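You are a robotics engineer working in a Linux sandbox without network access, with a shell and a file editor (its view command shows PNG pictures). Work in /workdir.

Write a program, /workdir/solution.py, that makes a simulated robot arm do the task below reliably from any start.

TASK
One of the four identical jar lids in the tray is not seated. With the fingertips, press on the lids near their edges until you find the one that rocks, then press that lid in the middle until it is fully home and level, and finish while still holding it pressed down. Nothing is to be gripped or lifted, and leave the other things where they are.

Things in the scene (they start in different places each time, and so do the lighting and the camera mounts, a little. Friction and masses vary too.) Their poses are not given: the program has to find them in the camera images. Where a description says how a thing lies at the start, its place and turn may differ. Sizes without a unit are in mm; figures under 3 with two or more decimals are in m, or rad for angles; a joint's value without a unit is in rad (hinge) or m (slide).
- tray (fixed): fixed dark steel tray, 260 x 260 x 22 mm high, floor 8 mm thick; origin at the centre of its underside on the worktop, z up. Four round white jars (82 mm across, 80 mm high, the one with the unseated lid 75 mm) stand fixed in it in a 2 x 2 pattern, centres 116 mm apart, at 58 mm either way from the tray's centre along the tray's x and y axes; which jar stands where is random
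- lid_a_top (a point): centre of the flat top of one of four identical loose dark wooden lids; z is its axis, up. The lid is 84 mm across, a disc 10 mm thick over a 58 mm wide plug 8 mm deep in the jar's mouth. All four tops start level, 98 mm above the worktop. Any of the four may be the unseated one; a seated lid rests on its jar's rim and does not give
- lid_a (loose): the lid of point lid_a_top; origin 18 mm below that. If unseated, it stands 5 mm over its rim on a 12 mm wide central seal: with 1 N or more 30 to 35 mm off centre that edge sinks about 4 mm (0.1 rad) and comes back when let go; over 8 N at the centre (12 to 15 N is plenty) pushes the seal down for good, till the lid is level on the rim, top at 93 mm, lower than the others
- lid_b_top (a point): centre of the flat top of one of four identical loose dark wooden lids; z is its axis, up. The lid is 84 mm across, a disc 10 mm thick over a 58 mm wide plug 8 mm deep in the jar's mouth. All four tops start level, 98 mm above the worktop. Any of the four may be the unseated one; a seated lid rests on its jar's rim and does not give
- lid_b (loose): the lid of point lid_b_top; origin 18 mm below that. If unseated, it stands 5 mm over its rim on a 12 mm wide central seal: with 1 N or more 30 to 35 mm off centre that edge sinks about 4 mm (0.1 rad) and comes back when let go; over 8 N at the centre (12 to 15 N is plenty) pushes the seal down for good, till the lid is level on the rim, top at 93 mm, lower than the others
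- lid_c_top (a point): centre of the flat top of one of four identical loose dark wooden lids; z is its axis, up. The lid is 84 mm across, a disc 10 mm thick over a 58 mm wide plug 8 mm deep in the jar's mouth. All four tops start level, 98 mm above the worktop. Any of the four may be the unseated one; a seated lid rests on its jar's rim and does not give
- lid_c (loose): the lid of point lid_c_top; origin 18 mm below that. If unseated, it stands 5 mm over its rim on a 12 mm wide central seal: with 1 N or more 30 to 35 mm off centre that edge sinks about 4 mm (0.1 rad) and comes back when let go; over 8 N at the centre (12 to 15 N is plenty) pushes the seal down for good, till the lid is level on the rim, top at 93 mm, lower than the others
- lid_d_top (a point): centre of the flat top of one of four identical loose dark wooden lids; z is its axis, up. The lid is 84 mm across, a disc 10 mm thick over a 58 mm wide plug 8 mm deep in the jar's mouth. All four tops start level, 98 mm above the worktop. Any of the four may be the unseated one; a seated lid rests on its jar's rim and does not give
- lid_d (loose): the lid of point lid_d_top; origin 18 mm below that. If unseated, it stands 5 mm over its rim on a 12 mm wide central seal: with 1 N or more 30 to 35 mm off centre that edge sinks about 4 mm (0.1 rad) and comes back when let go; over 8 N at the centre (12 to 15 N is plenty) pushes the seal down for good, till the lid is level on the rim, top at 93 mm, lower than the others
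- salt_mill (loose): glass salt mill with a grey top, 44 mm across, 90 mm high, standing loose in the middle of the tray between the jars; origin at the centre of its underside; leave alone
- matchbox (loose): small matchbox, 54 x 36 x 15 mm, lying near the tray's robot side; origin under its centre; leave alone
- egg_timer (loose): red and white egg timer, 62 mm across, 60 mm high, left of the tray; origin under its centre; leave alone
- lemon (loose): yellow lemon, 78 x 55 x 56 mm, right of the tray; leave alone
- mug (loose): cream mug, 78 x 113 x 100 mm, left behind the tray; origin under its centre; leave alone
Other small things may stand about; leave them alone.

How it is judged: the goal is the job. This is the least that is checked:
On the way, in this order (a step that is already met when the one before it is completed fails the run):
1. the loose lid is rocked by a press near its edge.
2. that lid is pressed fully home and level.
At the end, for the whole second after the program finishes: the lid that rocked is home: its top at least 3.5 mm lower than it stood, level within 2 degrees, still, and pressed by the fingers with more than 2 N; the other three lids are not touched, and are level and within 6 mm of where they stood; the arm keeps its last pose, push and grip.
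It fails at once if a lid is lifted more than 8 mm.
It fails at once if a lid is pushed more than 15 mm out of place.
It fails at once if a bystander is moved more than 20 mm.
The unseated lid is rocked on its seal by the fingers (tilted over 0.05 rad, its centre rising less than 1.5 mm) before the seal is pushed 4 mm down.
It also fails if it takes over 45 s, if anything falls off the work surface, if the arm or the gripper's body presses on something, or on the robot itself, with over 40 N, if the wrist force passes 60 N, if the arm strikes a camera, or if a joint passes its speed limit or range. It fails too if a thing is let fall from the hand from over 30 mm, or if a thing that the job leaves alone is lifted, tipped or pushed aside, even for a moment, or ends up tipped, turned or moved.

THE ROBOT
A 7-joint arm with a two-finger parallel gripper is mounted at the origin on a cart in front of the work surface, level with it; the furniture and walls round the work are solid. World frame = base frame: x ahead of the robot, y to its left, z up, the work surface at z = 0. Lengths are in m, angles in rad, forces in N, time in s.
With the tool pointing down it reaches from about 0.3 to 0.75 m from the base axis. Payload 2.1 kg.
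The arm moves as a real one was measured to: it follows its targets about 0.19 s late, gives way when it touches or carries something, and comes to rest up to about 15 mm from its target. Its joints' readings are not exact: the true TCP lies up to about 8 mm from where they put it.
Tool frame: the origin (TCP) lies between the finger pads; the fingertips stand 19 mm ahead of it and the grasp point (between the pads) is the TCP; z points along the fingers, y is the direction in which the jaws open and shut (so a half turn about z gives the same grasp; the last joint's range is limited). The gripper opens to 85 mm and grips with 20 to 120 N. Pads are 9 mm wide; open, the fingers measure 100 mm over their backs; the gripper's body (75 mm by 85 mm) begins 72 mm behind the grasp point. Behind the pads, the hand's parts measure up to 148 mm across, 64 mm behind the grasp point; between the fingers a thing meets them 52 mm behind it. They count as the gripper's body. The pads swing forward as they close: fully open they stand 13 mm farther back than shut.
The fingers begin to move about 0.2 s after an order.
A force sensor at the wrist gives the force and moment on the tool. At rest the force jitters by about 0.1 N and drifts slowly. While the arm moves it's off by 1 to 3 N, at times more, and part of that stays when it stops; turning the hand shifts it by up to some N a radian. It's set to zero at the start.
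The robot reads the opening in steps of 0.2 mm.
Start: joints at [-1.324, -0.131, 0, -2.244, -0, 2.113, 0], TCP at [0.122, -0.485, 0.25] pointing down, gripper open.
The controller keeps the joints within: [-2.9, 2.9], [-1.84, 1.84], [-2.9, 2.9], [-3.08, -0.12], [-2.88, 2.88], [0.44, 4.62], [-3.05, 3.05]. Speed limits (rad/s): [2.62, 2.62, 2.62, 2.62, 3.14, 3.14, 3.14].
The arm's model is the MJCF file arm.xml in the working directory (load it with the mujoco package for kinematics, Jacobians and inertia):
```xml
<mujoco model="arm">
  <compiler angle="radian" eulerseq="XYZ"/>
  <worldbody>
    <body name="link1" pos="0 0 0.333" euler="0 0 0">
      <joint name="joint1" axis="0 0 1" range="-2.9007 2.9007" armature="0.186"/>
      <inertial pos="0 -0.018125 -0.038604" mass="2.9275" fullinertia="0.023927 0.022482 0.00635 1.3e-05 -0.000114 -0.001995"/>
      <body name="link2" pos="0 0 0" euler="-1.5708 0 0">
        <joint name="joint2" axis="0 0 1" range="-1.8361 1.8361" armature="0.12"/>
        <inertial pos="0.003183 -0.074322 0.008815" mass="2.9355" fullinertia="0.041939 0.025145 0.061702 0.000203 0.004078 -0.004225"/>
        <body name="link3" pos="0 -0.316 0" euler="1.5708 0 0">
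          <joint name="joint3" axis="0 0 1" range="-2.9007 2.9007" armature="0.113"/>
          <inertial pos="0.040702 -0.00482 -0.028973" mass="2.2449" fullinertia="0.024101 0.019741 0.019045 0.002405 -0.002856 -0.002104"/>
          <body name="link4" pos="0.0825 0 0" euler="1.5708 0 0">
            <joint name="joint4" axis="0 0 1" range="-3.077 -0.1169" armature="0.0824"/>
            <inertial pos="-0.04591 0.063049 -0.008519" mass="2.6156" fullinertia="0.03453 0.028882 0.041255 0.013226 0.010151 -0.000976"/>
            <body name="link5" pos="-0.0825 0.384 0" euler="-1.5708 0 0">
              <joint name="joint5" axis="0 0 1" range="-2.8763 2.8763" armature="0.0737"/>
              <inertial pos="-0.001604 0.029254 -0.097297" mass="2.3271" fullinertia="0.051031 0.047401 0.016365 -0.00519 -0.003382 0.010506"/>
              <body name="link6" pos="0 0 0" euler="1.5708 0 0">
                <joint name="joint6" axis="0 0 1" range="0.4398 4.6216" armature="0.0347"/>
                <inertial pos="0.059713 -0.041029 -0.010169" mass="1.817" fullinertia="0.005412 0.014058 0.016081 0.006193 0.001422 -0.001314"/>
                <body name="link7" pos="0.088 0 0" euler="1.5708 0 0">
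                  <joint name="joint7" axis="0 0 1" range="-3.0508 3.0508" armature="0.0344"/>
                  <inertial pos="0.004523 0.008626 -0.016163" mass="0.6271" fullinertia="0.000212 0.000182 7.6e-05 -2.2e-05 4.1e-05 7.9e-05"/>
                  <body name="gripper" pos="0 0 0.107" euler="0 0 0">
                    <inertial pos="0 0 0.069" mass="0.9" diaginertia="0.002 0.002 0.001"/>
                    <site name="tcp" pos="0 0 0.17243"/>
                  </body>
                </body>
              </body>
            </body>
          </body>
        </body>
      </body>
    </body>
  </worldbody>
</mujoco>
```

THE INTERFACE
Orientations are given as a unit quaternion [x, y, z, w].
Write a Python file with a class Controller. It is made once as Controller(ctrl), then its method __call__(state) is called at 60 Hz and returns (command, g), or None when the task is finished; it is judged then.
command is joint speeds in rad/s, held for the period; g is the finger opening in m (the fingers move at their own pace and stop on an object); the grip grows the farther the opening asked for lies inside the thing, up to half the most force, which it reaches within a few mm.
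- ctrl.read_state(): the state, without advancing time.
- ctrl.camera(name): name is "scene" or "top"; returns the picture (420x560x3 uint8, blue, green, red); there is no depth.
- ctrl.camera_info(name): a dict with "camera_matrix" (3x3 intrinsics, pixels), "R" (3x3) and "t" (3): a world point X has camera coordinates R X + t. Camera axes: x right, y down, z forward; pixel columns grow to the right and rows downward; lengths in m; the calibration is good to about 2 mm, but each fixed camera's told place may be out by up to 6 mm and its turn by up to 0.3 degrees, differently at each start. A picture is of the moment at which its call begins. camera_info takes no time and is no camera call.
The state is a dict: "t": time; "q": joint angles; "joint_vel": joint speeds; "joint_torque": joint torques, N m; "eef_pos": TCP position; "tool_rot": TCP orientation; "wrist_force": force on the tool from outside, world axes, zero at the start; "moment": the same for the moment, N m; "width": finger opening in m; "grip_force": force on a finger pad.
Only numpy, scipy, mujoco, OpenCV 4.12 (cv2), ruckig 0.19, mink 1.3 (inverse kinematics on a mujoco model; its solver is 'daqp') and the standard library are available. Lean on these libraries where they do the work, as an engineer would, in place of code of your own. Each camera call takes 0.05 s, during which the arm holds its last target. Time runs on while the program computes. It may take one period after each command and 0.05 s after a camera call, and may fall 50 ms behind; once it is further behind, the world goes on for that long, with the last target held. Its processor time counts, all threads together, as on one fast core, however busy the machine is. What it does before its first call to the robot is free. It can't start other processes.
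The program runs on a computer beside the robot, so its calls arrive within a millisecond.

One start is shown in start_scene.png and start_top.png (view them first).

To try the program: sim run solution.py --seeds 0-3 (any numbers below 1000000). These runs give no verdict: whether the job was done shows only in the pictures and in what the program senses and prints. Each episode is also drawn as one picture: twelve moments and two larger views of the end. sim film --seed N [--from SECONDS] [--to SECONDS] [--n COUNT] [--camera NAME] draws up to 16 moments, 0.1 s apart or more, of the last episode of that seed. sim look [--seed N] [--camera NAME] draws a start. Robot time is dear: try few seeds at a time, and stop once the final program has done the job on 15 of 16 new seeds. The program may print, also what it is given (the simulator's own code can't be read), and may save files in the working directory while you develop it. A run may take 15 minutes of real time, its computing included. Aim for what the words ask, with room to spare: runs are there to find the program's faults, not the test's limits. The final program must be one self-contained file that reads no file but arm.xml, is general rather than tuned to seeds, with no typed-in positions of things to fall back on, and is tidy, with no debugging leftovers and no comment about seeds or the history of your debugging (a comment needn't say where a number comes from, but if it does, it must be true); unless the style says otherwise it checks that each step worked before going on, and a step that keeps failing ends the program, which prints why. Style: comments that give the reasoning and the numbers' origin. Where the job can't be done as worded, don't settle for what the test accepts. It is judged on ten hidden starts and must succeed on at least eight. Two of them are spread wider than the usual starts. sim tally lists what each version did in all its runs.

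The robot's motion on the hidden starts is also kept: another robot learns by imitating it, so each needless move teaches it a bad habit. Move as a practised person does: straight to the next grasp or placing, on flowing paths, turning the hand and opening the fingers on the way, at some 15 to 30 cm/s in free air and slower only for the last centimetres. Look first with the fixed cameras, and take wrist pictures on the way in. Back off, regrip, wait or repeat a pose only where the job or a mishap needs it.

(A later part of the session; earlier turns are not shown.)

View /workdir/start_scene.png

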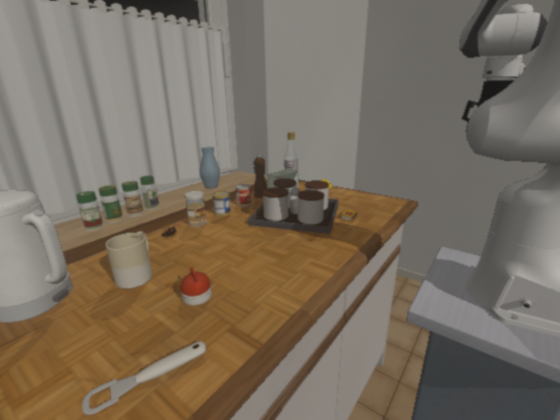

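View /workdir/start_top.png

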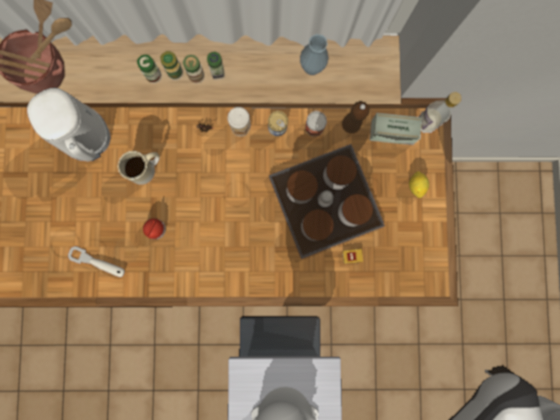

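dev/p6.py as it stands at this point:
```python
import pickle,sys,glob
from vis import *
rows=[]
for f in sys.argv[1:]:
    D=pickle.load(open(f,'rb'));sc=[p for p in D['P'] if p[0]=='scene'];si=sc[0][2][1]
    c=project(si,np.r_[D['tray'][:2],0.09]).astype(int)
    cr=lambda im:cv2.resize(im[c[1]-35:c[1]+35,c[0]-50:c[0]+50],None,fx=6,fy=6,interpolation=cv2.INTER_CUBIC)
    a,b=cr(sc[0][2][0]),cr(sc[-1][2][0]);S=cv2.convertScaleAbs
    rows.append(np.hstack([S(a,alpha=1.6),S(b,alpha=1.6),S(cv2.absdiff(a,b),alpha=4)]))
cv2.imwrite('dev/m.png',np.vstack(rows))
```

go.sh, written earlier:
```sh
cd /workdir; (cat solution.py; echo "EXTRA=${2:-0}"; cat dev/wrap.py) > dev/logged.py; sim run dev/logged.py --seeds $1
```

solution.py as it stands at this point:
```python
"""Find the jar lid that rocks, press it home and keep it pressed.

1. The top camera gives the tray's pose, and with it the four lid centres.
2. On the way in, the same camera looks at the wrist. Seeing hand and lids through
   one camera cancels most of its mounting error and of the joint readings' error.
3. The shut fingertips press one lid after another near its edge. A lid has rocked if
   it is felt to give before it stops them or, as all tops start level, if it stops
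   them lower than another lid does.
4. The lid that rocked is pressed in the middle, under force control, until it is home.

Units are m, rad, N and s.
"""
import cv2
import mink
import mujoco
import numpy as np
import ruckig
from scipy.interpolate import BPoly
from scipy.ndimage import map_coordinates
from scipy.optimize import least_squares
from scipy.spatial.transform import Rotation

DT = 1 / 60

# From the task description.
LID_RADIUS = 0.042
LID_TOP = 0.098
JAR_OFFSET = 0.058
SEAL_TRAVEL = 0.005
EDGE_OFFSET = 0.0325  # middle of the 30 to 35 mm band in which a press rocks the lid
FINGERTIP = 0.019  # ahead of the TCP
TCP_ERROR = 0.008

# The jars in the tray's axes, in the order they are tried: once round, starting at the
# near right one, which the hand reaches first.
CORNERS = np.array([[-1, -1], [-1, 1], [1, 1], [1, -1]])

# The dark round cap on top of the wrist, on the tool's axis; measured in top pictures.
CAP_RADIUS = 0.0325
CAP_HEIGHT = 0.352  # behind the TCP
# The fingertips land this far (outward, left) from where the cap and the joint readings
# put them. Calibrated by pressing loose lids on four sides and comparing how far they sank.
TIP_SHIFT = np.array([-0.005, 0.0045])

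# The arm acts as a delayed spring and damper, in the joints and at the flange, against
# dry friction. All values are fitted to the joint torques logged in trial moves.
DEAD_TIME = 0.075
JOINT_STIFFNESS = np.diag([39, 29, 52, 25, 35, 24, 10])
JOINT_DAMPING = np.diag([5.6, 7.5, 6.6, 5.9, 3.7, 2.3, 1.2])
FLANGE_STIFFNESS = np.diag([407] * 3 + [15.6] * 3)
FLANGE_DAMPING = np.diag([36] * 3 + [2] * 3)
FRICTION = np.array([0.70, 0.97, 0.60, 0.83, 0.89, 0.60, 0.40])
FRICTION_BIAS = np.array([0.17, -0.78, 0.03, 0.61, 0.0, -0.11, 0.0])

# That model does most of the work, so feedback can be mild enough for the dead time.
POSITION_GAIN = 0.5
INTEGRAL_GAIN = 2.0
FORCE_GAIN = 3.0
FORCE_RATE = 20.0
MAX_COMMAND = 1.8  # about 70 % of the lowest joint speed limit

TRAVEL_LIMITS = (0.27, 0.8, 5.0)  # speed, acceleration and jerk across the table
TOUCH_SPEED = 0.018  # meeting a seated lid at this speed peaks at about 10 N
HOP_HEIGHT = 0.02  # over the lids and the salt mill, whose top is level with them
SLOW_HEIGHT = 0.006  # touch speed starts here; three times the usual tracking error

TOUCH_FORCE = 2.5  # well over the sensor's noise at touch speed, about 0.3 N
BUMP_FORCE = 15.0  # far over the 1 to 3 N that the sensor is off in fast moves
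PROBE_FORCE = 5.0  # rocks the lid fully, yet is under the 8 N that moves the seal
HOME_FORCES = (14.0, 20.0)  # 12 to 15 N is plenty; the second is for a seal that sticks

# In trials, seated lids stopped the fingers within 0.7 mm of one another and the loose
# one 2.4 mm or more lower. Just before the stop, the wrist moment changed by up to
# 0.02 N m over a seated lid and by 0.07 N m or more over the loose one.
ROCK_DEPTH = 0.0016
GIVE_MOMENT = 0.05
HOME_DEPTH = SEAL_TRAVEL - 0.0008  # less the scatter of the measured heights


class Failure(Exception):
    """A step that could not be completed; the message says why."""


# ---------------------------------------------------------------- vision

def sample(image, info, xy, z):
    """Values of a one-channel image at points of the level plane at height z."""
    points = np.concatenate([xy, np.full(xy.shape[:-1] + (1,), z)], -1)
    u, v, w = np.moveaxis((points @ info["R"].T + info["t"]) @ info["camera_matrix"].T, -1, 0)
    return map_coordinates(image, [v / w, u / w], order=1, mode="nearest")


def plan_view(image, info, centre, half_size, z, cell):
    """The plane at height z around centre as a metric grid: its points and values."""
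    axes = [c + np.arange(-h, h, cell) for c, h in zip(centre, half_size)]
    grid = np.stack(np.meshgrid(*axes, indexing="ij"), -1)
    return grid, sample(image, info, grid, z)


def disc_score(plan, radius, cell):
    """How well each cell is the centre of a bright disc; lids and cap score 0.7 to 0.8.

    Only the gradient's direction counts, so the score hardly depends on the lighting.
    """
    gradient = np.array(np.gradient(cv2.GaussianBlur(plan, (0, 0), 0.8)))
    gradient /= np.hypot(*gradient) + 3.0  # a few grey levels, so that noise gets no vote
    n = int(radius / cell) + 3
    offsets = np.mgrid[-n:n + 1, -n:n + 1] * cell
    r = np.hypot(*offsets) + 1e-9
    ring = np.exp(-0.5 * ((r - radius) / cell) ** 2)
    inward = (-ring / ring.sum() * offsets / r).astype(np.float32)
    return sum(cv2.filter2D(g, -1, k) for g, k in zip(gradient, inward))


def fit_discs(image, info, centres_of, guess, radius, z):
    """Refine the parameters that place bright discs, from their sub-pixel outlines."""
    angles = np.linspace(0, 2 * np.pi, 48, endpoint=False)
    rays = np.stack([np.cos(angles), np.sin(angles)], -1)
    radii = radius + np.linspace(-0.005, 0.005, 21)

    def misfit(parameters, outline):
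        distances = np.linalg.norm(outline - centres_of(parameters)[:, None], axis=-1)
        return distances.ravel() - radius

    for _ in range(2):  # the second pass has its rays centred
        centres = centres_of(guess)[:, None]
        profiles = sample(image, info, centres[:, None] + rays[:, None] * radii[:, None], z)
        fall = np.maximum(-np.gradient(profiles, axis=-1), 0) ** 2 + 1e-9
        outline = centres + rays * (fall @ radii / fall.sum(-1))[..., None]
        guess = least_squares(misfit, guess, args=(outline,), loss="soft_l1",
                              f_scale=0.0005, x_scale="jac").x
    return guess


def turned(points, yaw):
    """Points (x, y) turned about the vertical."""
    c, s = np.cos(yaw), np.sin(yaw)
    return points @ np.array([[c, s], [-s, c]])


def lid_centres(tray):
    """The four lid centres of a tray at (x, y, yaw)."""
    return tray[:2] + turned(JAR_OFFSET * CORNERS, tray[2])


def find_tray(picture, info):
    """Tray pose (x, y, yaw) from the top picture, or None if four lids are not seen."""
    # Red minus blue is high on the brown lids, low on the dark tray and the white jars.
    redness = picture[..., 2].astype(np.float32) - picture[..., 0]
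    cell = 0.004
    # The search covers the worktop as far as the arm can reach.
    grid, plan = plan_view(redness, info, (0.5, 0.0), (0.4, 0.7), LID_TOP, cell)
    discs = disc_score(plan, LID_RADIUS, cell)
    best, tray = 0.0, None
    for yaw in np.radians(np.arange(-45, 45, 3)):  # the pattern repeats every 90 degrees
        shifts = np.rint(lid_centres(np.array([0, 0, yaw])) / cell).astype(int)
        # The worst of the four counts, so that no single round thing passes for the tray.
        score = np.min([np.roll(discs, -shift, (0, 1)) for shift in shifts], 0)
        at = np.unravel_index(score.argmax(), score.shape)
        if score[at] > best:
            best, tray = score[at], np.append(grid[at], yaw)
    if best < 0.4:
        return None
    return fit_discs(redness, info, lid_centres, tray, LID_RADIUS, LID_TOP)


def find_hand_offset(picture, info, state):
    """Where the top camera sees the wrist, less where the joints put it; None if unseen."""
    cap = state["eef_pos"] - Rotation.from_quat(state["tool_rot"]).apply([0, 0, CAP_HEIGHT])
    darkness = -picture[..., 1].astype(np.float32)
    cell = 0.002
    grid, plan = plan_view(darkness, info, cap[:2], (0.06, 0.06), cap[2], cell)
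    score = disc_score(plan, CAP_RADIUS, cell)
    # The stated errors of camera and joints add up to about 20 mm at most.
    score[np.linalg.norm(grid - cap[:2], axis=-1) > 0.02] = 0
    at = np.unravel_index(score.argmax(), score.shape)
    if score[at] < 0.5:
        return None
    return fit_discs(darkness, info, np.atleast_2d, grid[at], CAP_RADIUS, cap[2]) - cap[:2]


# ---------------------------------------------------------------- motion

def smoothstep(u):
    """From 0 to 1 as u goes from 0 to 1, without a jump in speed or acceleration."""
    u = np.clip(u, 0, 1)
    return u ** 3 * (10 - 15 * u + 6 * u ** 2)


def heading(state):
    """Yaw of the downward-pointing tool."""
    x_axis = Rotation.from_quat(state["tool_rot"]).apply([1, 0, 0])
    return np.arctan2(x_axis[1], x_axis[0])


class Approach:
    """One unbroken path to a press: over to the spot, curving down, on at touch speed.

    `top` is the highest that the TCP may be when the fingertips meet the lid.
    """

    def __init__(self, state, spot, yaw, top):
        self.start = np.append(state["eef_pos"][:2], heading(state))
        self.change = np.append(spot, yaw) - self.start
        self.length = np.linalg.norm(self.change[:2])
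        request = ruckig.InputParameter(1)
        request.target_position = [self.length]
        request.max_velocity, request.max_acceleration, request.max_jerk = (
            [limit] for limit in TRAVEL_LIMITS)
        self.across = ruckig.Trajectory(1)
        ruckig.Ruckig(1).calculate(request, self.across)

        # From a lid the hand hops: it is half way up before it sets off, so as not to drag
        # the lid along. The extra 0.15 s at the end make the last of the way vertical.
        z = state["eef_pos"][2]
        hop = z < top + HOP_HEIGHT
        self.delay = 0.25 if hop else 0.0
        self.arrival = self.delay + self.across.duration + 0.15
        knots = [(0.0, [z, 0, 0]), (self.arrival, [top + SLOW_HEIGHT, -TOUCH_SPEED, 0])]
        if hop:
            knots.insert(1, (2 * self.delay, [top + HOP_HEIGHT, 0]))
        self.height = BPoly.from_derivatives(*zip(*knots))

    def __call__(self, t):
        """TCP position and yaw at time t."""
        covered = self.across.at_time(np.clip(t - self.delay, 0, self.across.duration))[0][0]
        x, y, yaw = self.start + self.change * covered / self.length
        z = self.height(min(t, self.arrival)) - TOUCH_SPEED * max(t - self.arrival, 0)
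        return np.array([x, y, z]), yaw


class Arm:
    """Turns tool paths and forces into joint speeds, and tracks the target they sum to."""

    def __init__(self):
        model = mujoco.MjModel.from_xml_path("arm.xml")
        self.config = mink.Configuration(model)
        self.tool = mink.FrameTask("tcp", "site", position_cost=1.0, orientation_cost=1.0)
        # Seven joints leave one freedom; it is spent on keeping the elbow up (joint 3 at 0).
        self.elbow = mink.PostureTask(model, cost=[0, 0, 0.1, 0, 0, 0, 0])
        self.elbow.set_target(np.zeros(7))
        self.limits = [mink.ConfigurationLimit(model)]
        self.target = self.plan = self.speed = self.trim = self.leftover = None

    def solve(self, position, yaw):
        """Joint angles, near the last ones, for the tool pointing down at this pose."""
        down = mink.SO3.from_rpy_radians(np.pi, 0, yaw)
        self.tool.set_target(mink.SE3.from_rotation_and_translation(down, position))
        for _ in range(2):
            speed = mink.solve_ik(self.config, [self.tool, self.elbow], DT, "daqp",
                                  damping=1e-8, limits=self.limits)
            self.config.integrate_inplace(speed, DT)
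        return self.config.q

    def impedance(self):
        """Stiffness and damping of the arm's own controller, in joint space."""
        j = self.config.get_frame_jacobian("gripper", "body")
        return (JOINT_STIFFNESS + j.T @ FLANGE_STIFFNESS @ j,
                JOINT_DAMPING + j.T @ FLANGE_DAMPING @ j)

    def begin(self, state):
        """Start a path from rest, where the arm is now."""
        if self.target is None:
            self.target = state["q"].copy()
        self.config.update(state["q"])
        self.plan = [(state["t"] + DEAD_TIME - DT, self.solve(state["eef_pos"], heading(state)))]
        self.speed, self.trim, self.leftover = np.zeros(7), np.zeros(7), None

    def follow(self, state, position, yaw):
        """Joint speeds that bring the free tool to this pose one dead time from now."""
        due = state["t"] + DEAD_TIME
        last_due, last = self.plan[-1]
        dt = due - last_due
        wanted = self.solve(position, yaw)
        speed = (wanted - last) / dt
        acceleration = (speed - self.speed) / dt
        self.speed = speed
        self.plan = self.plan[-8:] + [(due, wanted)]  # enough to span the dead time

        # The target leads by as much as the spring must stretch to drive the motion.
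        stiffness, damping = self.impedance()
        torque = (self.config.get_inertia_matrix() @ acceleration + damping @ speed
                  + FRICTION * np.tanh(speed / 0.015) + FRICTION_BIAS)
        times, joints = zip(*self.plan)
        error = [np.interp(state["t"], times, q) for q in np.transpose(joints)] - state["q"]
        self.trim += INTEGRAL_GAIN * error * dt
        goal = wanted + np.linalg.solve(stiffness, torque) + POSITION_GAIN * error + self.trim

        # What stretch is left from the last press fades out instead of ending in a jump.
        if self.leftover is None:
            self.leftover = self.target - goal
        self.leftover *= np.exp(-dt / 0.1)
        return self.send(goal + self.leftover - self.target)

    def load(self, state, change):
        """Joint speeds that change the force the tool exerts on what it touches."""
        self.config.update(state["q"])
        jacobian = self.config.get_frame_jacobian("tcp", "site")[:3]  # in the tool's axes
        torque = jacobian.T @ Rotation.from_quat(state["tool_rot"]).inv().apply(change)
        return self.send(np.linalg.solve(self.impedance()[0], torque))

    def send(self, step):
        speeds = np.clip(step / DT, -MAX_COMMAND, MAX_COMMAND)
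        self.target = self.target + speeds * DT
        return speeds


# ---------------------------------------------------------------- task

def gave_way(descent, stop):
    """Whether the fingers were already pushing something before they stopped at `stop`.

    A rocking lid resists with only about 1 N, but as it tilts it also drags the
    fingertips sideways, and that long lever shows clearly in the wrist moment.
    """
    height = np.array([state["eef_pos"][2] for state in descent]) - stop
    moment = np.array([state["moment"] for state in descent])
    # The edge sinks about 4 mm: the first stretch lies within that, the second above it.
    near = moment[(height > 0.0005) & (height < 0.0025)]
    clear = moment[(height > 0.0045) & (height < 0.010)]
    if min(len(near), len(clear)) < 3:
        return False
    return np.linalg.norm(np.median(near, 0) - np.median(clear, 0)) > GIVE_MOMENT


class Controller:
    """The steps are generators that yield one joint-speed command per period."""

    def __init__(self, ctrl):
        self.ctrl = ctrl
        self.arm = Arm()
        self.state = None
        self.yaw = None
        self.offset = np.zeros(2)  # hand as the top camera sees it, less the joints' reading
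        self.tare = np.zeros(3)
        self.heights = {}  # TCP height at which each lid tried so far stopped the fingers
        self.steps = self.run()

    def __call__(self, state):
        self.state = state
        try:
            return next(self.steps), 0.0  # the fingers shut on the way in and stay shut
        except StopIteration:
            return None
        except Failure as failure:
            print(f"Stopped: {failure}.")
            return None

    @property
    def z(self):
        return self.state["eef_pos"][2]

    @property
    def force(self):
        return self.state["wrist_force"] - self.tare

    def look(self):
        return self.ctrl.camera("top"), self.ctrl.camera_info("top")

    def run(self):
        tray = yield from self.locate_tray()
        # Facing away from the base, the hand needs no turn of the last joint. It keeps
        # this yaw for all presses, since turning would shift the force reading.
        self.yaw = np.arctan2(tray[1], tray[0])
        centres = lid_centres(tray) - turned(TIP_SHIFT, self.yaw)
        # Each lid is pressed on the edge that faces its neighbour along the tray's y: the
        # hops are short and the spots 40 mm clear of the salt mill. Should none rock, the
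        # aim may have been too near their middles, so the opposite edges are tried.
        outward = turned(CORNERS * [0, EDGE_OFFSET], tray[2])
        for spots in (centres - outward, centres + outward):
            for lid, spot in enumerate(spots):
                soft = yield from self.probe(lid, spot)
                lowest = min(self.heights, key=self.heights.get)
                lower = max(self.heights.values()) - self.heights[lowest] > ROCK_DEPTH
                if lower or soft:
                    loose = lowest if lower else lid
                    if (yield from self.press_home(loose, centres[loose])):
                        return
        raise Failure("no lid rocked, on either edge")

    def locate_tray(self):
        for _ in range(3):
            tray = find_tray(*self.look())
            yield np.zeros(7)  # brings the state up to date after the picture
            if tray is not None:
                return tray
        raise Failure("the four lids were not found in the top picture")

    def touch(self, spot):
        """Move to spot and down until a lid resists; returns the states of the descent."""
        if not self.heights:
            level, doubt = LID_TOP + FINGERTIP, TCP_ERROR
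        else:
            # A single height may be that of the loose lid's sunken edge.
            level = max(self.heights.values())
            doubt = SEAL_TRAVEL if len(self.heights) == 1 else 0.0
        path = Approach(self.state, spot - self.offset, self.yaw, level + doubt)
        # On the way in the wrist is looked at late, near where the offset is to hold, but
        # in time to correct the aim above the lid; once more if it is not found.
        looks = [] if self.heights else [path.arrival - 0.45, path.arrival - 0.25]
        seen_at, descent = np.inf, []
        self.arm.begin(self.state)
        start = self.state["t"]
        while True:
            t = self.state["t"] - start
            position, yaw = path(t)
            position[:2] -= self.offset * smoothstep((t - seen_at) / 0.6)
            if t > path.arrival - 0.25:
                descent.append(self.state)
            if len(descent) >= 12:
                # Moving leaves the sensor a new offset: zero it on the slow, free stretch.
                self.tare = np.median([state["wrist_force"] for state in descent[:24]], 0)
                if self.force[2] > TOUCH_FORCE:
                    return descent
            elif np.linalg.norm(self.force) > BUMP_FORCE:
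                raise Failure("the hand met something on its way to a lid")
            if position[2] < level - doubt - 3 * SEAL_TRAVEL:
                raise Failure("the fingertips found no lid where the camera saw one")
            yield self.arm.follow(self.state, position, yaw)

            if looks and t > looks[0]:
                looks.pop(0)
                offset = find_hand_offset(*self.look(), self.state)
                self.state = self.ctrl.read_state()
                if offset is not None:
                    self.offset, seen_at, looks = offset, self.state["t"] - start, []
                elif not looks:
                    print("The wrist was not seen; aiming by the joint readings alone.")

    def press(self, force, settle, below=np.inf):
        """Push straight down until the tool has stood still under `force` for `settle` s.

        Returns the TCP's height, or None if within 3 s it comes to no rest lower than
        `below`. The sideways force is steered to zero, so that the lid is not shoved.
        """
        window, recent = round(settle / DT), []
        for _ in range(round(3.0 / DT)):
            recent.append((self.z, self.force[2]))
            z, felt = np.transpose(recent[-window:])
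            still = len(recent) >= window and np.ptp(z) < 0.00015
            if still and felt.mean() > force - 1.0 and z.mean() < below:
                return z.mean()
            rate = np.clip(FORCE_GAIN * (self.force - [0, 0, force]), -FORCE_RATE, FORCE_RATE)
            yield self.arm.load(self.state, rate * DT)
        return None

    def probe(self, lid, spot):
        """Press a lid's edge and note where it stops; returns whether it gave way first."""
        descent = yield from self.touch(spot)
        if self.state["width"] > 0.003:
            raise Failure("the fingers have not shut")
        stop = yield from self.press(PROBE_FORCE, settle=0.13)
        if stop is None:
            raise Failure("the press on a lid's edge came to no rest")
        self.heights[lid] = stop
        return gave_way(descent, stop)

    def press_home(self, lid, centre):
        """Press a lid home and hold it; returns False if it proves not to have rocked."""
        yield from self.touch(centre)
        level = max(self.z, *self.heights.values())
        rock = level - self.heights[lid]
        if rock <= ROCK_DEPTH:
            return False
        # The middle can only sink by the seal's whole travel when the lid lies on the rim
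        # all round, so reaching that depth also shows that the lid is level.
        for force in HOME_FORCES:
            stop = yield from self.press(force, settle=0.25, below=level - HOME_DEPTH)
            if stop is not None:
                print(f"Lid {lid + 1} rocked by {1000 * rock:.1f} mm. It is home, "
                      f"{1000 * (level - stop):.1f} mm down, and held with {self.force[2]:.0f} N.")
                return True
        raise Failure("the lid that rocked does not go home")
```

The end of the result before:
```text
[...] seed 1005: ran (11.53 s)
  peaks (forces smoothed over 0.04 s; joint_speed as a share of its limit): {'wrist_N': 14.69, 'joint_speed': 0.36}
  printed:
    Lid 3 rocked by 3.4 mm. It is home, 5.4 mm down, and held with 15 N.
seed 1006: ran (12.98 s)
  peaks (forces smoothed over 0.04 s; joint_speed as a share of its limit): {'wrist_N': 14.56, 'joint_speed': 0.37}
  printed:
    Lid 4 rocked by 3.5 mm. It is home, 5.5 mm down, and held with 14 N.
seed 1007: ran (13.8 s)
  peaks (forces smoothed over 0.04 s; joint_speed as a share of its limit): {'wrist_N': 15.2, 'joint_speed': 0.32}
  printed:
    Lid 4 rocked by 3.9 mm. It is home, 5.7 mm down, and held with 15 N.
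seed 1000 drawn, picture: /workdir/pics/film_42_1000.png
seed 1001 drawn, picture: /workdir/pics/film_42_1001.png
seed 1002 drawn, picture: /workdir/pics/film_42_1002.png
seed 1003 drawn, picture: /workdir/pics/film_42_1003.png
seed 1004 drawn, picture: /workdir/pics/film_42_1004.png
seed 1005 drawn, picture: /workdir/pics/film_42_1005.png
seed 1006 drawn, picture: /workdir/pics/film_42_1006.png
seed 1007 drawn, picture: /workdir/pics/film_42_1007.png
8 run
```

```bash
cd /workdir; sim run solution.py --seeds 1008-1015; python - <<'E'
import cv2,glob,numpy as np
ims=[cv2.imread(sorted(glob.glob(f'pics/film_*_{s}.png'))[-1]) for s in range(1000,1016)]
T=[cv2.resize(im[790:1020,760:1040],None,fx=1.7,fy=1.7,interpolation=cv2.INTER_CUBIC) for im in ims]
cv2.imwrite('dev/m.png',cv2.convertScaleAbs(np.vstack([np.hstack(T[i:i+4]) for i in range(0,16,4)]),alpha=1.4))
E
sim film --seed 1007 --from 2.5 --to 13 --n 16 --camera scene
```

View /workdir/dev/m.png

View /workdir/pics/film_42_1007.png

```text
seed 1008: ran (9.83 s)
  peaks (forces smoothed over 0.04 s; joint_speed as a share of its limit): {'wrist_N': 15.44, 'joint_speed': 0.26}
  printed:
    Lid 2 rocked by 4.0 mm. It is home, 5.5 mm down, and held with 15 N.
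seed 1009: ran (12.68 s)
  peaks (forces smoothed over 0.04 s; joint_speed as a share of its limit): {'wrist_N': 15.21, 'joint_speed': 0.38}
  printed:
    Lid 4 rocked by 3.5 mm. It is home, 5.5 mm down, and held with 15 N.
seed 1010: ran (11.38 s)
  peaks (forces smoothed over 0.04 s; joint_speed as a share of its limit): {'wrist_N': 15.1, 'joint_speed': 0.33}
  printed:
    Lid 3 rocked by 3.7 mm. It is home, 5.4 mm down, and held with 15 N.
seed 1011: ran (9.68 s)
  peaks (forces smoothed over 0.04 s; joint_speed as a share of its limit): {'wrist_N': 15.46, 'joint_speed': 0.27}
  printed:
    Lid 2 rocked by 3.4 mm. It is home, 5.2 mm down, and held with 15 N.
seed 1012: ran (9.8 s)
  peaks (forces smoothed over 0.04 s; joint_speed as a share of its limit): {'wrist_N': 15.25, 'joint_speed': 0.25}
  printed:
    Lid 2 rocked by 4.0 mm. It is home, 5.5 mm down, and held with 15 N.
seed 1013: ran (12.43 s)
  peaks (forces smoothed over 0.04 s; joint_speed as a share of its limit): {'wrist_N': 14.71, 'joint_speed': 0.37}
  printed:
    Lid 4 rocked by 3.4 mm. It is home, 5.5 mm down, and held with 14 N.
seed 1014: ran (13.13 s)
  peaks (forces smoothed over 0.04 s; joint_speed as a share of its limit): {'wrist_N': 14.92, 'joint_speed': 0.35}
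  printed:
    Lid 4 rocked by 3.4 mm. It is home, 5.4 mm down, and held with 15 N.
seed 1015: ran (7.97 s)
  peaks (forces smoothed over 0.04 s; joint_speed as a share of its limit): {'wrist_N': 15.43, 'joint_speed': 0.29}
  printed:
    Lid 1 rocked by 3.7 mm. It is home, 5.3 mm down, and held with 15 N.
seed 1008 drawn, picture: /workdir/pics/film_50_1008.png
seed 1009 drawn, picture: /workdir/pics/film_50_1009.png
seed 1010 drawn, picture: /workdir/pics/film_50_1010.png
seed 1011 drawn, picture: /workdir/pics/film_50_1011.png
seed 1012 drawn, picture: /workdir/pics/film_50_1012.png
seed 1013 drawn, picture: /workdir/pics/film_50_1013.png
seed 1014 drawn, picture: /workdir/pics/film_50_1014.png
seed 1015 drawn, picture: /workdir/pics/film_50_1015.png
8 run
picture: /workdir/pics/part_0_1007.png
```

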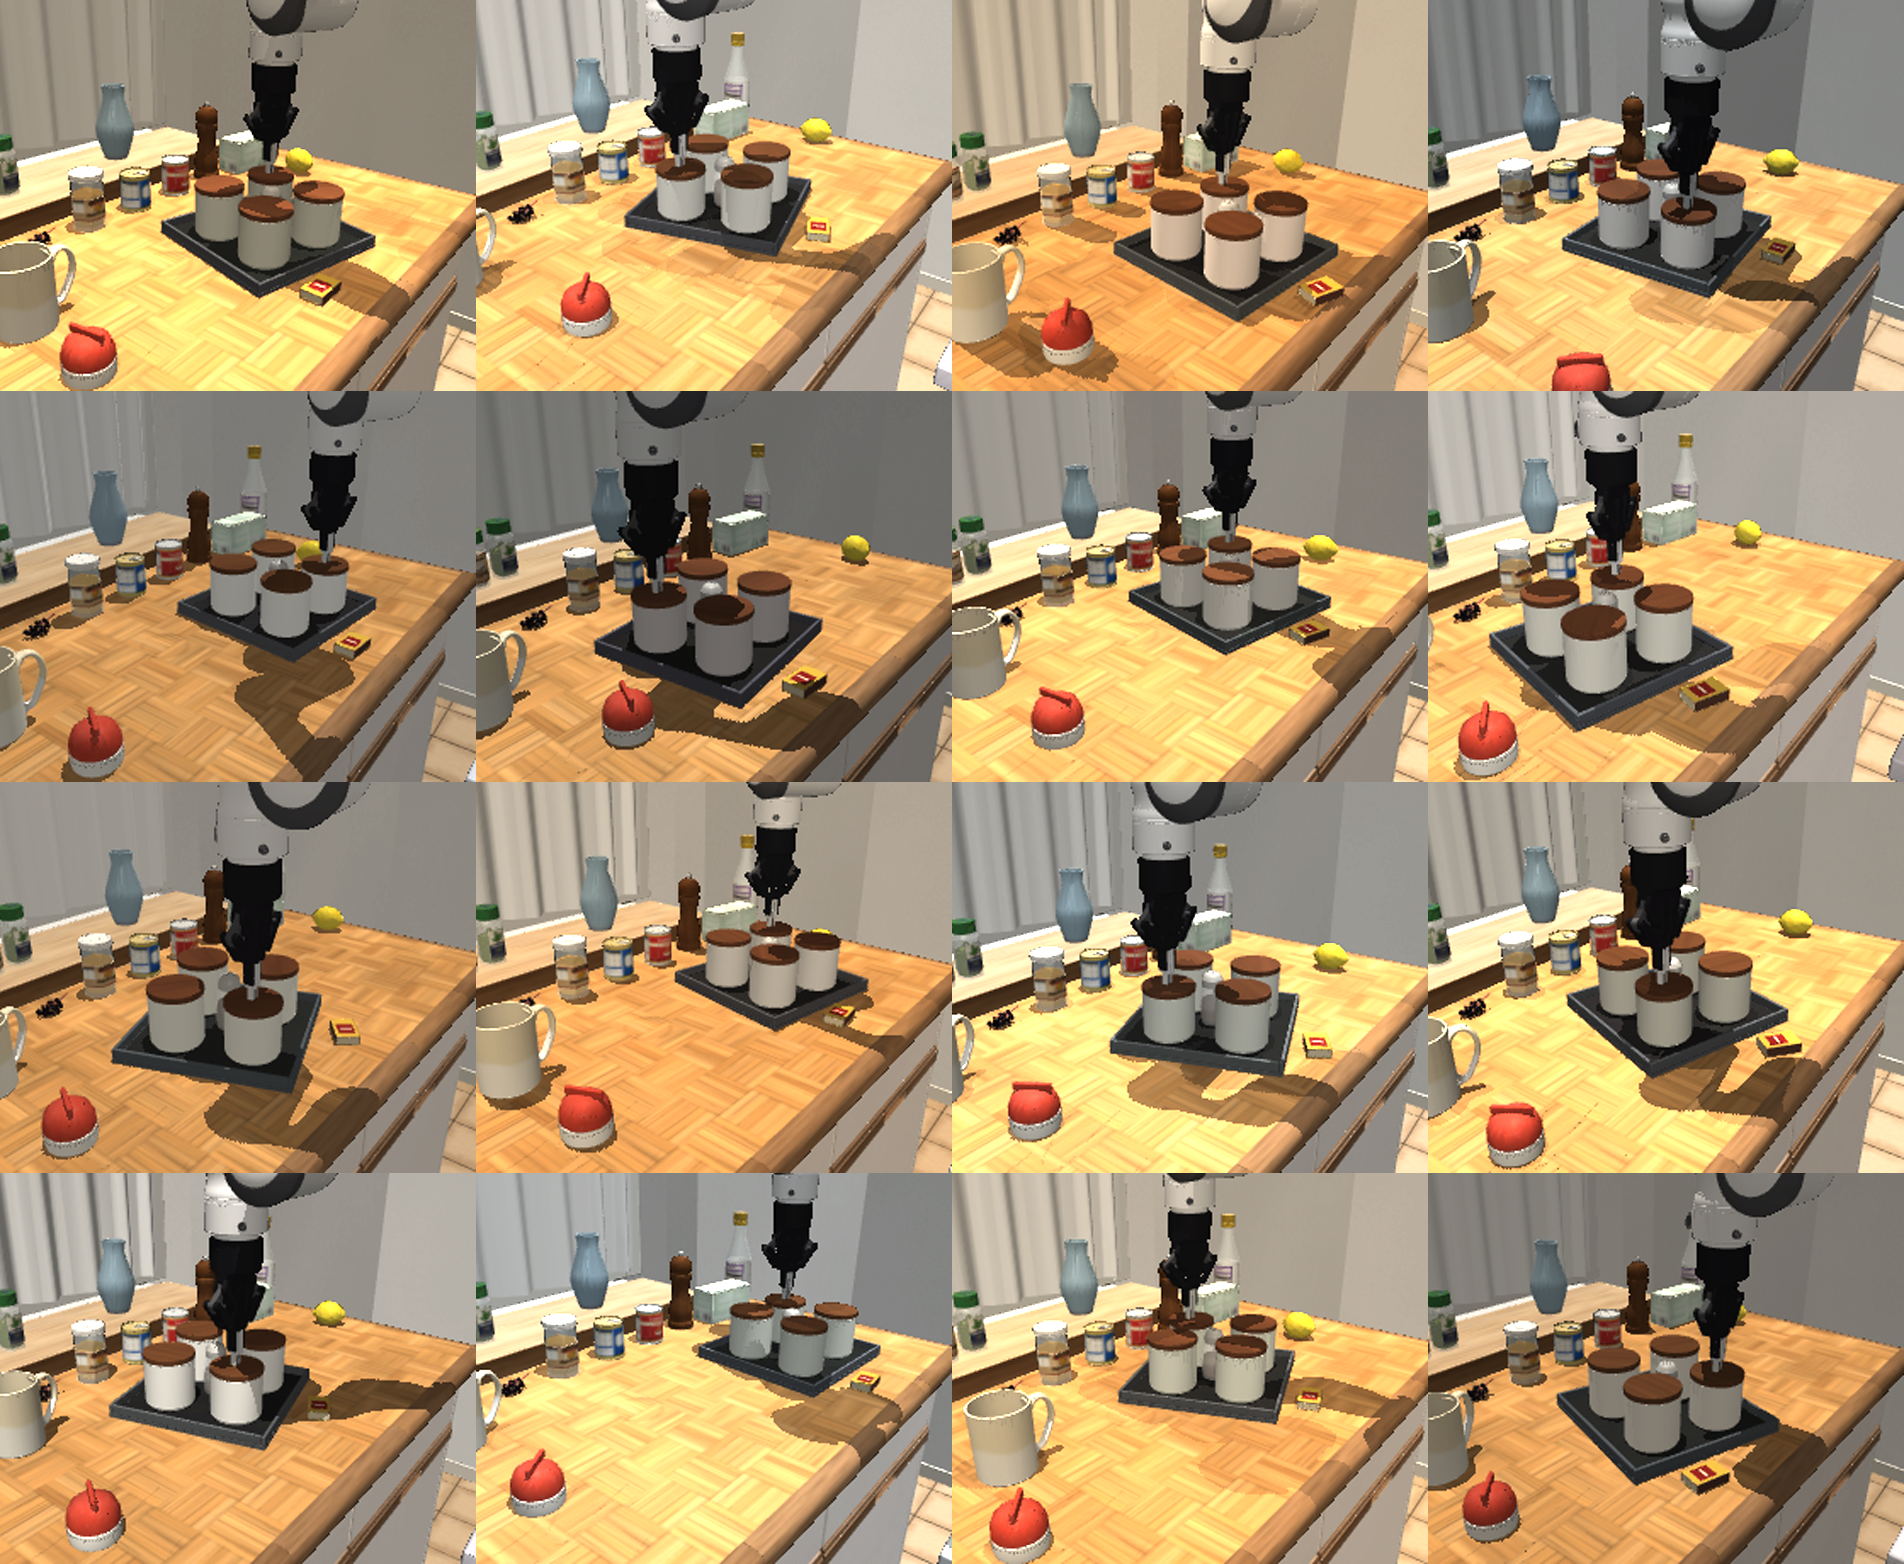

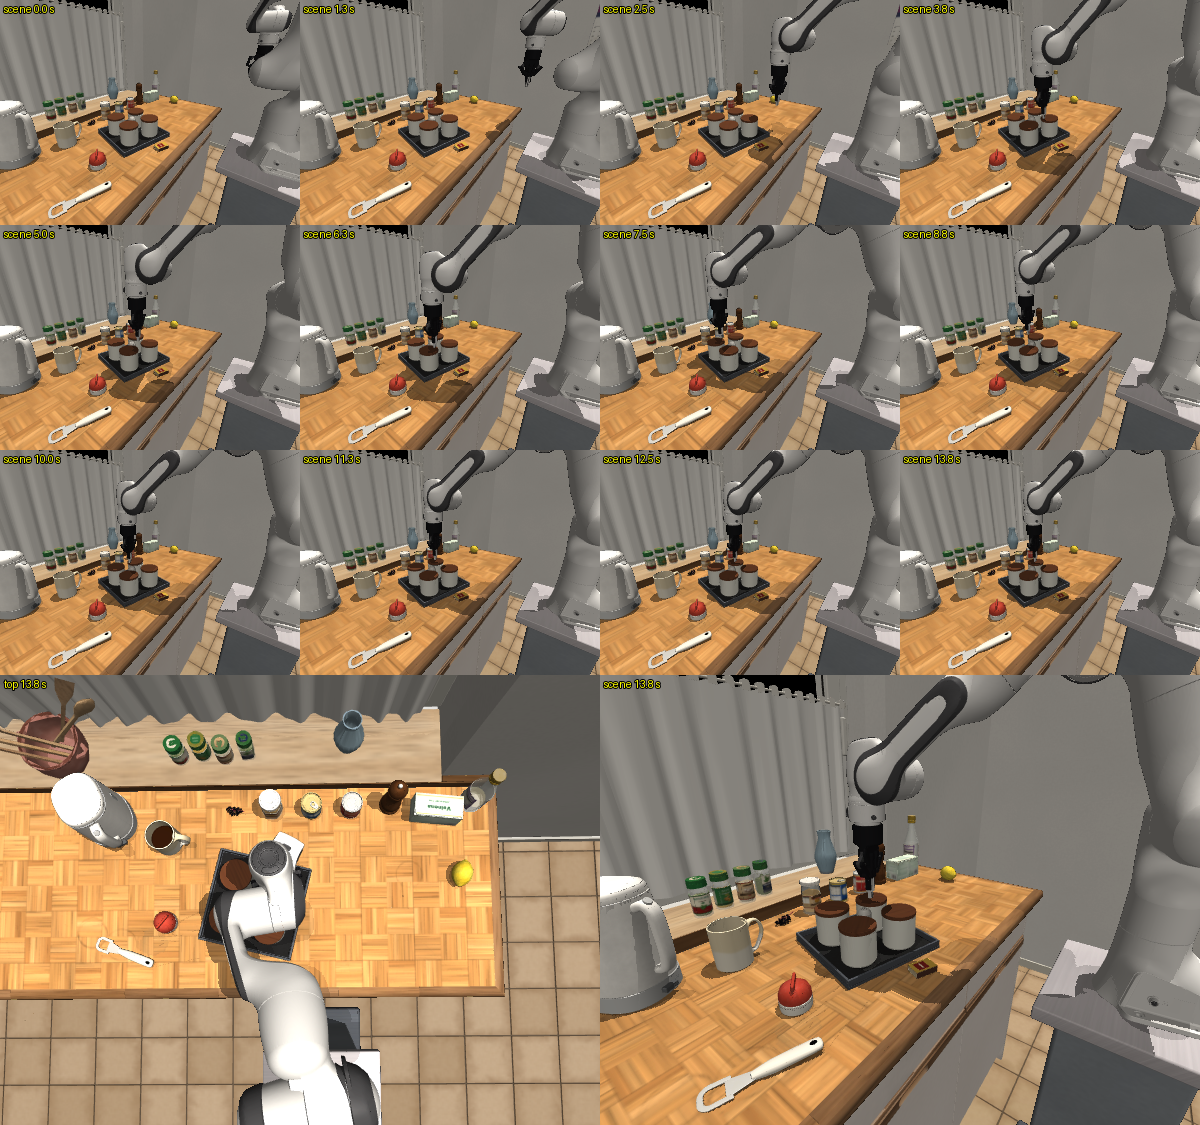

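```bash
cd /workdir; cp solution.py dev/tested.py; python - <<'E'
import ast
s=open('solution.py').read()
a='''        # From a lid the hand hops: it is half way up before it sets off, so as not to drag
        # the lid along. The extra 0.15 s at the end make the last of the way vertical.
'''
assert a in s
s=s.replace(a,'''        # From a lid the hand hops: it rises clear before it sets off, so as not to drag
        # the lid along. The extra 0.15 s at the end make the last of the way vertical.
''')
open('solution.py','w').write(s)
print('same code:',ast.dump(ast.parse(s))==ast.dump(ast.parse(open('dev/tested.py').read())))
E
sed -n '/^class Controller/,$p' solution.py; sim tally | tail -15
```

```text
same code: True
class Controller:
    """The steps are generators that yield one joint-speed command per period."""

    def __init__(self, ctrl):
        self.ctrl = ctrl
        self.arm = Arm()
        self.state = None
        self.yaw = None
        self.offset = np.zeros(2)  # hand as the top camera sees it, less the joints' reading
        self.tare = np.zeros(3)
        self.heights = {}  # TCP height at which each lid tried so far stopped the fingers
        self.steps = self.run()

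    def __call__(self, state):
        self.state = state
        try:
            return next(self.steps), 0.0  # the fingers shut on the way in and stay shut
        except StopIteration:
            return None
        except Failure as failure:
            print(f"Stopped: {failure}.")
            return None

    @property
    def z(self):
        return self.state["eef_pos"][2]

    @property
    def force(self):
        return self.state["wrist_force"] - self.tare

    def look(self):
        return self.ctrl.camera("top"), self.ctrl.camera_info("top")

    def run(self):
        tray = yield from self.locate_tray()
        # Facing away from the base, the hand needs no turn of the last joint. It keeps
        # this yaw for all presses, since turning would shift the force reading.
        self.yaw = np.arctan2(tray[1], tray[0])
        centres = lid_centres(tray) - turned(TIP_SHIFT, self.yaw)
        # Each lid is pressed on the edge that faces its neighbour along the tray's y: the
        # hops are short and the spots 40 mm clear of the salt mill. Should none rock, the
        # aim may have been too near their middles, so the opposite edges are tried.
        outward = turned(CORNERS * [0, EDGE_OFFSET], tray[2])
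        for spots in (centres - outward, centres + outward):
            for lid, spot in enumerate(spots):
                soft = yield from self.probe(lid, spot)
                lowest = min(self.heights, key=self.heights.get)
                lower = max(self.heights.values()) - self.heights[lowest] > ROCK_DEPTH
                if lower or soft:
                    loose = lowest if lower else lid
                    if (yield from self.press_home(loose, centres[loose])):
                        return
        raise Failure("no lid rocked, on either edge")

    def locate_tray(self):
        for _ in range(3):
            tray = find_tray(*self.look())
            yield np.zeros(7)  # brings the state up to date after the picture
            if tray is not None:
                return tray
        raise Failure("the four lids were not found in the top picture")

    def touch(self, spot):
        """Move to spot and down until a lid resists; returns the states of the descent."""
        if not self.heights:
            level, doubt = LID_TOP + FINGERTIP, TCP_ERROR
        else:
            # A single height may be that of the loose lid's sunken edge.
            level = max(self.heights.values())
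            doubt = SEAL_TRAVEL if len(self.heights) == 1 else 0.0
        path = Approach(self.state, spot - self.offset, self.yaw, level + doubt)
        # On the way in the wrist is looked at late, near where the offset is to hold, but
        # in time to correct the aim above the lid; once more if it is not found.
        looks = [] if self.heights else [path.arrival - 0.45, path.arrival - 0.25]
        seen_at, descent = np.inf, []
        self.arm.begin(self.state)
        start = self.state["t"]
        while True:
            t = self.state["t"] - start
            position, yaw = path(t)
            position[:2] -= self.offset * smoothstep((t - seen_at) / 0.6)
            if t > path.arrival - 0.25:
                descent.append(self.state)
            if len(descent) >= 12:
                # Moving leaves the sensor a new offset: zero it on the slow, free stretch.
                self.tare = np.median([state["wrist_force"] for state in descent[:24]], 0)
                if self.force[2] > TOUCH_FORCE:
                    return descent
            elif np.linalg.norm(self.force) > BUMP_FORCE:
                raise Failure("the hand met something on its way to a lid")
            if position[2] < level - doubt - 3 * SEAL_TRAVEL:
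                raise Failure("the fingertips found no lid where the camera saw one")
            yield self.arm.follow(self.state, position, yaw)

            if looks and t > looks[0]:
                looks.pop(0)
                offset = find_hand_offset(*self.look(), self.state)
                self.state = self.ctrl.read_state()
                if offset is not None:
                    self.offset, seen_at, looks = offset, self.state["t"] - start, []
                elif not looks:
                    print("The wrist was not seen; aiming by the joint readings alone.")

    def press(self, force, settle, below=np.inf):
        """Push straight down until the tool has stood still under `force` for `settle` s.

        Returns the TCP's height, or None if within 3 s it comes to no rest lower than
        `below`. The sideways force is steered to zero, so that the lid is not shoved.
        """
        window, recent = round(settle / DT), []
        for _ in range(round(3.0 / DT)):
            recent.append((self.z, self.force[2]))
            z, felt = np.transpose(recent[-window:])
            still = len(recent) >= window and np.ptp(z) < 0.00015
            if still and felt.mean() > force - 1.0 and z.mean() < below:
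                return z.mean()
            rate = np.clip(FORCE_GAIN * (self.force - [0, 0, force]), -FORCE_RATE, FORCE_RATE)
            yield self.arm.load(self.state, rate * DT)
        return None

    def probe(self, lid, spot):
        """Press a lid's edge and note where it stops; returns whether it gave way first."""
        descent = yield from self.touch(spot)
        if self.state["width"] > 0.003:
            raise Failure("the fingers have not shut")
        stop = yield from self.press(PROBE_FORCE, settle=0.13)
        if stop is None:
            raise Failure("the press on a lid's edge came to no rest")
        self.heights[lid] = stop
        return gave_way(descent, stop)

    def press_home(self, lid, centre):
        """Press a lid home and hold it; returns False if it proves not to have rocked."""
        yield from self.touch(centre)
        level = max(self.z, *self.heights.values())
        rock = level - self.heights[lid]
        if rock <= ROCK_DEPTH:
            return False
        # The middle can only sink by the seal's whole travel when the lid lies on the rim
        # all round, so reaching that depth also shows that the lid is level.
        for force in HOME_FORCES:
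            stop = yield from self.press(force, settle=0.25, below=level - HOME_DEPTH)
            if stop is not None:
                print(f"Lid {lid + 1} rocked by {1000 * rock:.1f} mm. It is home, "
                      f"{1000 * (level - stop):.1f} mm down, and held with {self.force[2]:.0f} N.")
                return True
        raise Failure("the lid that rocked does not go home")
version 1, dev/grab.py: 12 runs, on seeds 0-11; peak wrist force 0 N, highest fall 0 mm, largest shift of a thing to be left alone 0 mm
version 2, dev/exp1.py: 2 runs, on seeds 0-1; peak wrist force 11 N, highest fall 0 mm, largest shift of a thing to be left alone 0 mm
version 3, dev/logged.py: 2 runs, on seeds 2-3; peak wrist force 15 N, highest fall 0 mm, largest shift of a thing to be left alone 6 mm
version 4, dev/logged.py: 4 runs, on seeds 4-7; peak wrist force 15 N, highest fall 0 mm, largest shift of a thing to be left alone 5 mm
version 5, dev/logged.py: 4 runs, on seeds 1,8-10; peak wrist force 15 N, highest fall 0 mm, largest shift of a thing to be left alone 5 mm
version 6, dev/bias.py: 4 runs, on seeds 1,4-5,10; peak wrist force 7 N, highest fall 0 mm, largest shift of a thing to be left alone 0 mm
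version 7, dev/bias.py: 2 runs, on seeds 3,8; peak wrist force 6 N, highest fall 0 mm, largest shift of a thing to be left alone 1 mm
version 8, dev/logged.py: 4 runs, on seeds 11-14; peak wrist force 16 N, highest fall 0 mm, largest shift of a thing to be left alone 5 mm
version 9, solution.py: 16 runs, on seeds 1000-1015; peak wrist force 16 N, highest fall 0 mm, largest shift of a thing to be left alone 5 mm
The program as it stands hasn't run.
```

```bash
cd /workdir; sim run solution.py --seeds 1016; sim tally solution.py | tail -4; mv dev/log/* dev/old; bash dev/go.sh 1007; python dev/p6.py dev/log/*.pkl; python - <<'E'
import pickle,glob,cv2,numpy as np
D=pickle.load(open(glob.glob('dev/log/*.pkl')[0],'rb'));o=[]
for n in('scene','top'):
    p=[x[2][0] for x in D['P'] if x[0]==n];o.append(cv2.resize(cv2.convertScaleAbs(cv2.absdiff(p[0],p[-1]),alpha=4),(900,675)))
cv2.imwrite('dev/m.png',np.vstack([cv2.imread('dev/m.png'),np.hstack(o)]))
E
```

View /workdir/dev/m.png

```text
seed 1016: ran (13.55 s)
  peaks (forces smoothed over 0.04 s; joint_speed as a share of its limit): {'wrist_N': 14.82, 'joint_speed': 0.43}
  printed:
    Lid 4 rocked by 3.9 mm. It is home, 5.6 mm down, and held with 14 N.
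seed 1016 drawn, picture: /workdir/pics/film_51_1016.png
1 run
version 7, dev/bias.py: 2 runs, on seeds 3,8; peak wrist force 6 N, highest fall 0 mm, largest shift of a thing to be left alone 1 mm
version 8, dev/logged.py: 4 runs, on seeds 11-14; peak wrist force 16 N, highest fall 0 mm, largest shift of a thing to be left alone 5 mm
version 9, solution.py: 16 runs, on seeds 1000-1015; peak wrist force 16 N, highest fall 0 mm, largest shift of a thing to be left alone 5 mm
version 10, solution.py as it stands: 1 runs, on seeds 1016; peak wrist force 15 N, highest fall 0 mm, largest shift of a thing to be left alone 5 mm
seed 1007: ran (13.97 s, 0.05 s of it while the program computed)
  peaks (forces smoothed over 0.04 s; joint_speed as a share of its limit): {'wrist_N': 15.13, 'joint_speed': 0.32}
  printed:
    0 hard 119.96 [-2.5 -1.   5.3] aim [0.5 1. ]
    1 hard 120.1 [-2.4 -0.8  5.5] aim [0.1 0.8]
    2 hard 120.56 [-1.7 -0.7  4.5] aim [ 0.6 -0.7]
    3 soft 116.69 [-0.4  0.5  4.3] aim [1.5 1. ]
    Lid 4 rocked by 3.9 mm. It is home, 5.7 mm down, and held with 15 N.
    /workdir/dev/log/551_175.pkl [ 0.551  0.175 -0.24 ] offset [-1.7 -4.8] end offset [-1.  -4.3]
seed 1007 drawn, picture: /workdir/pics/film_52_1007.png
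1 run
```

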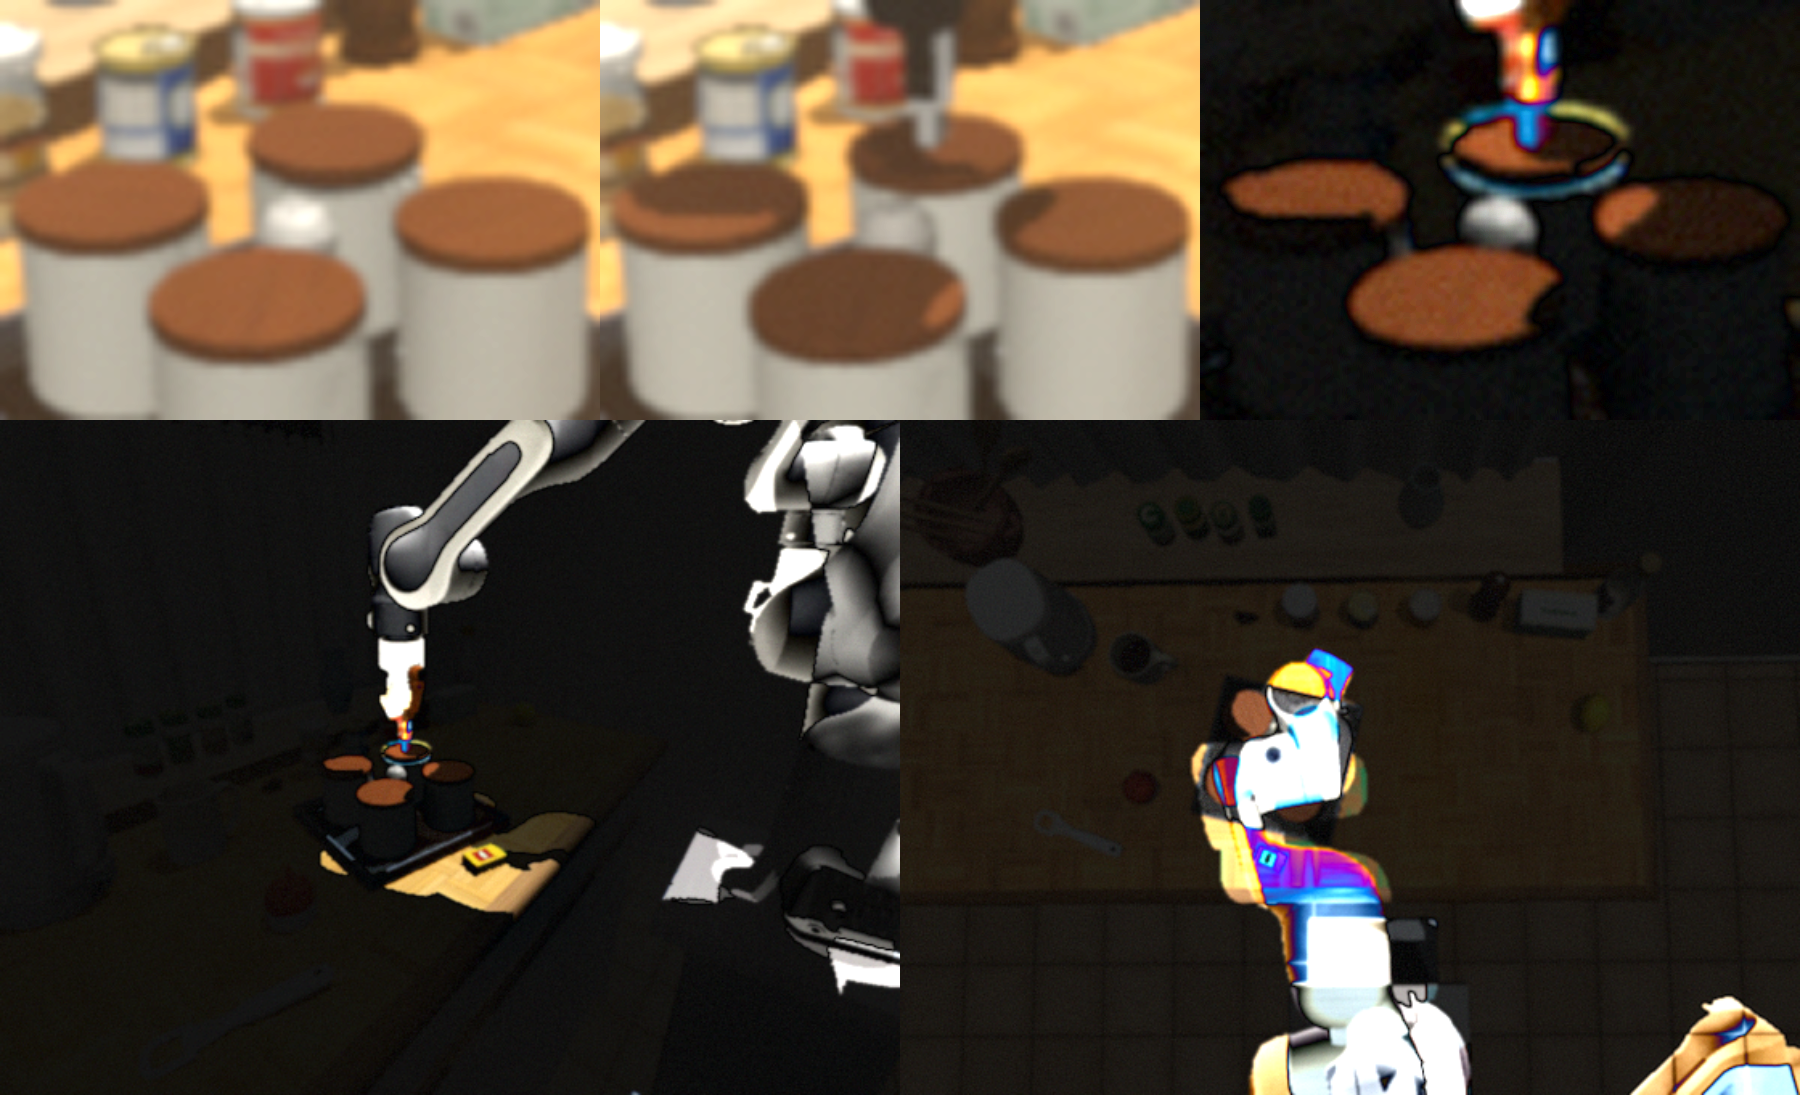

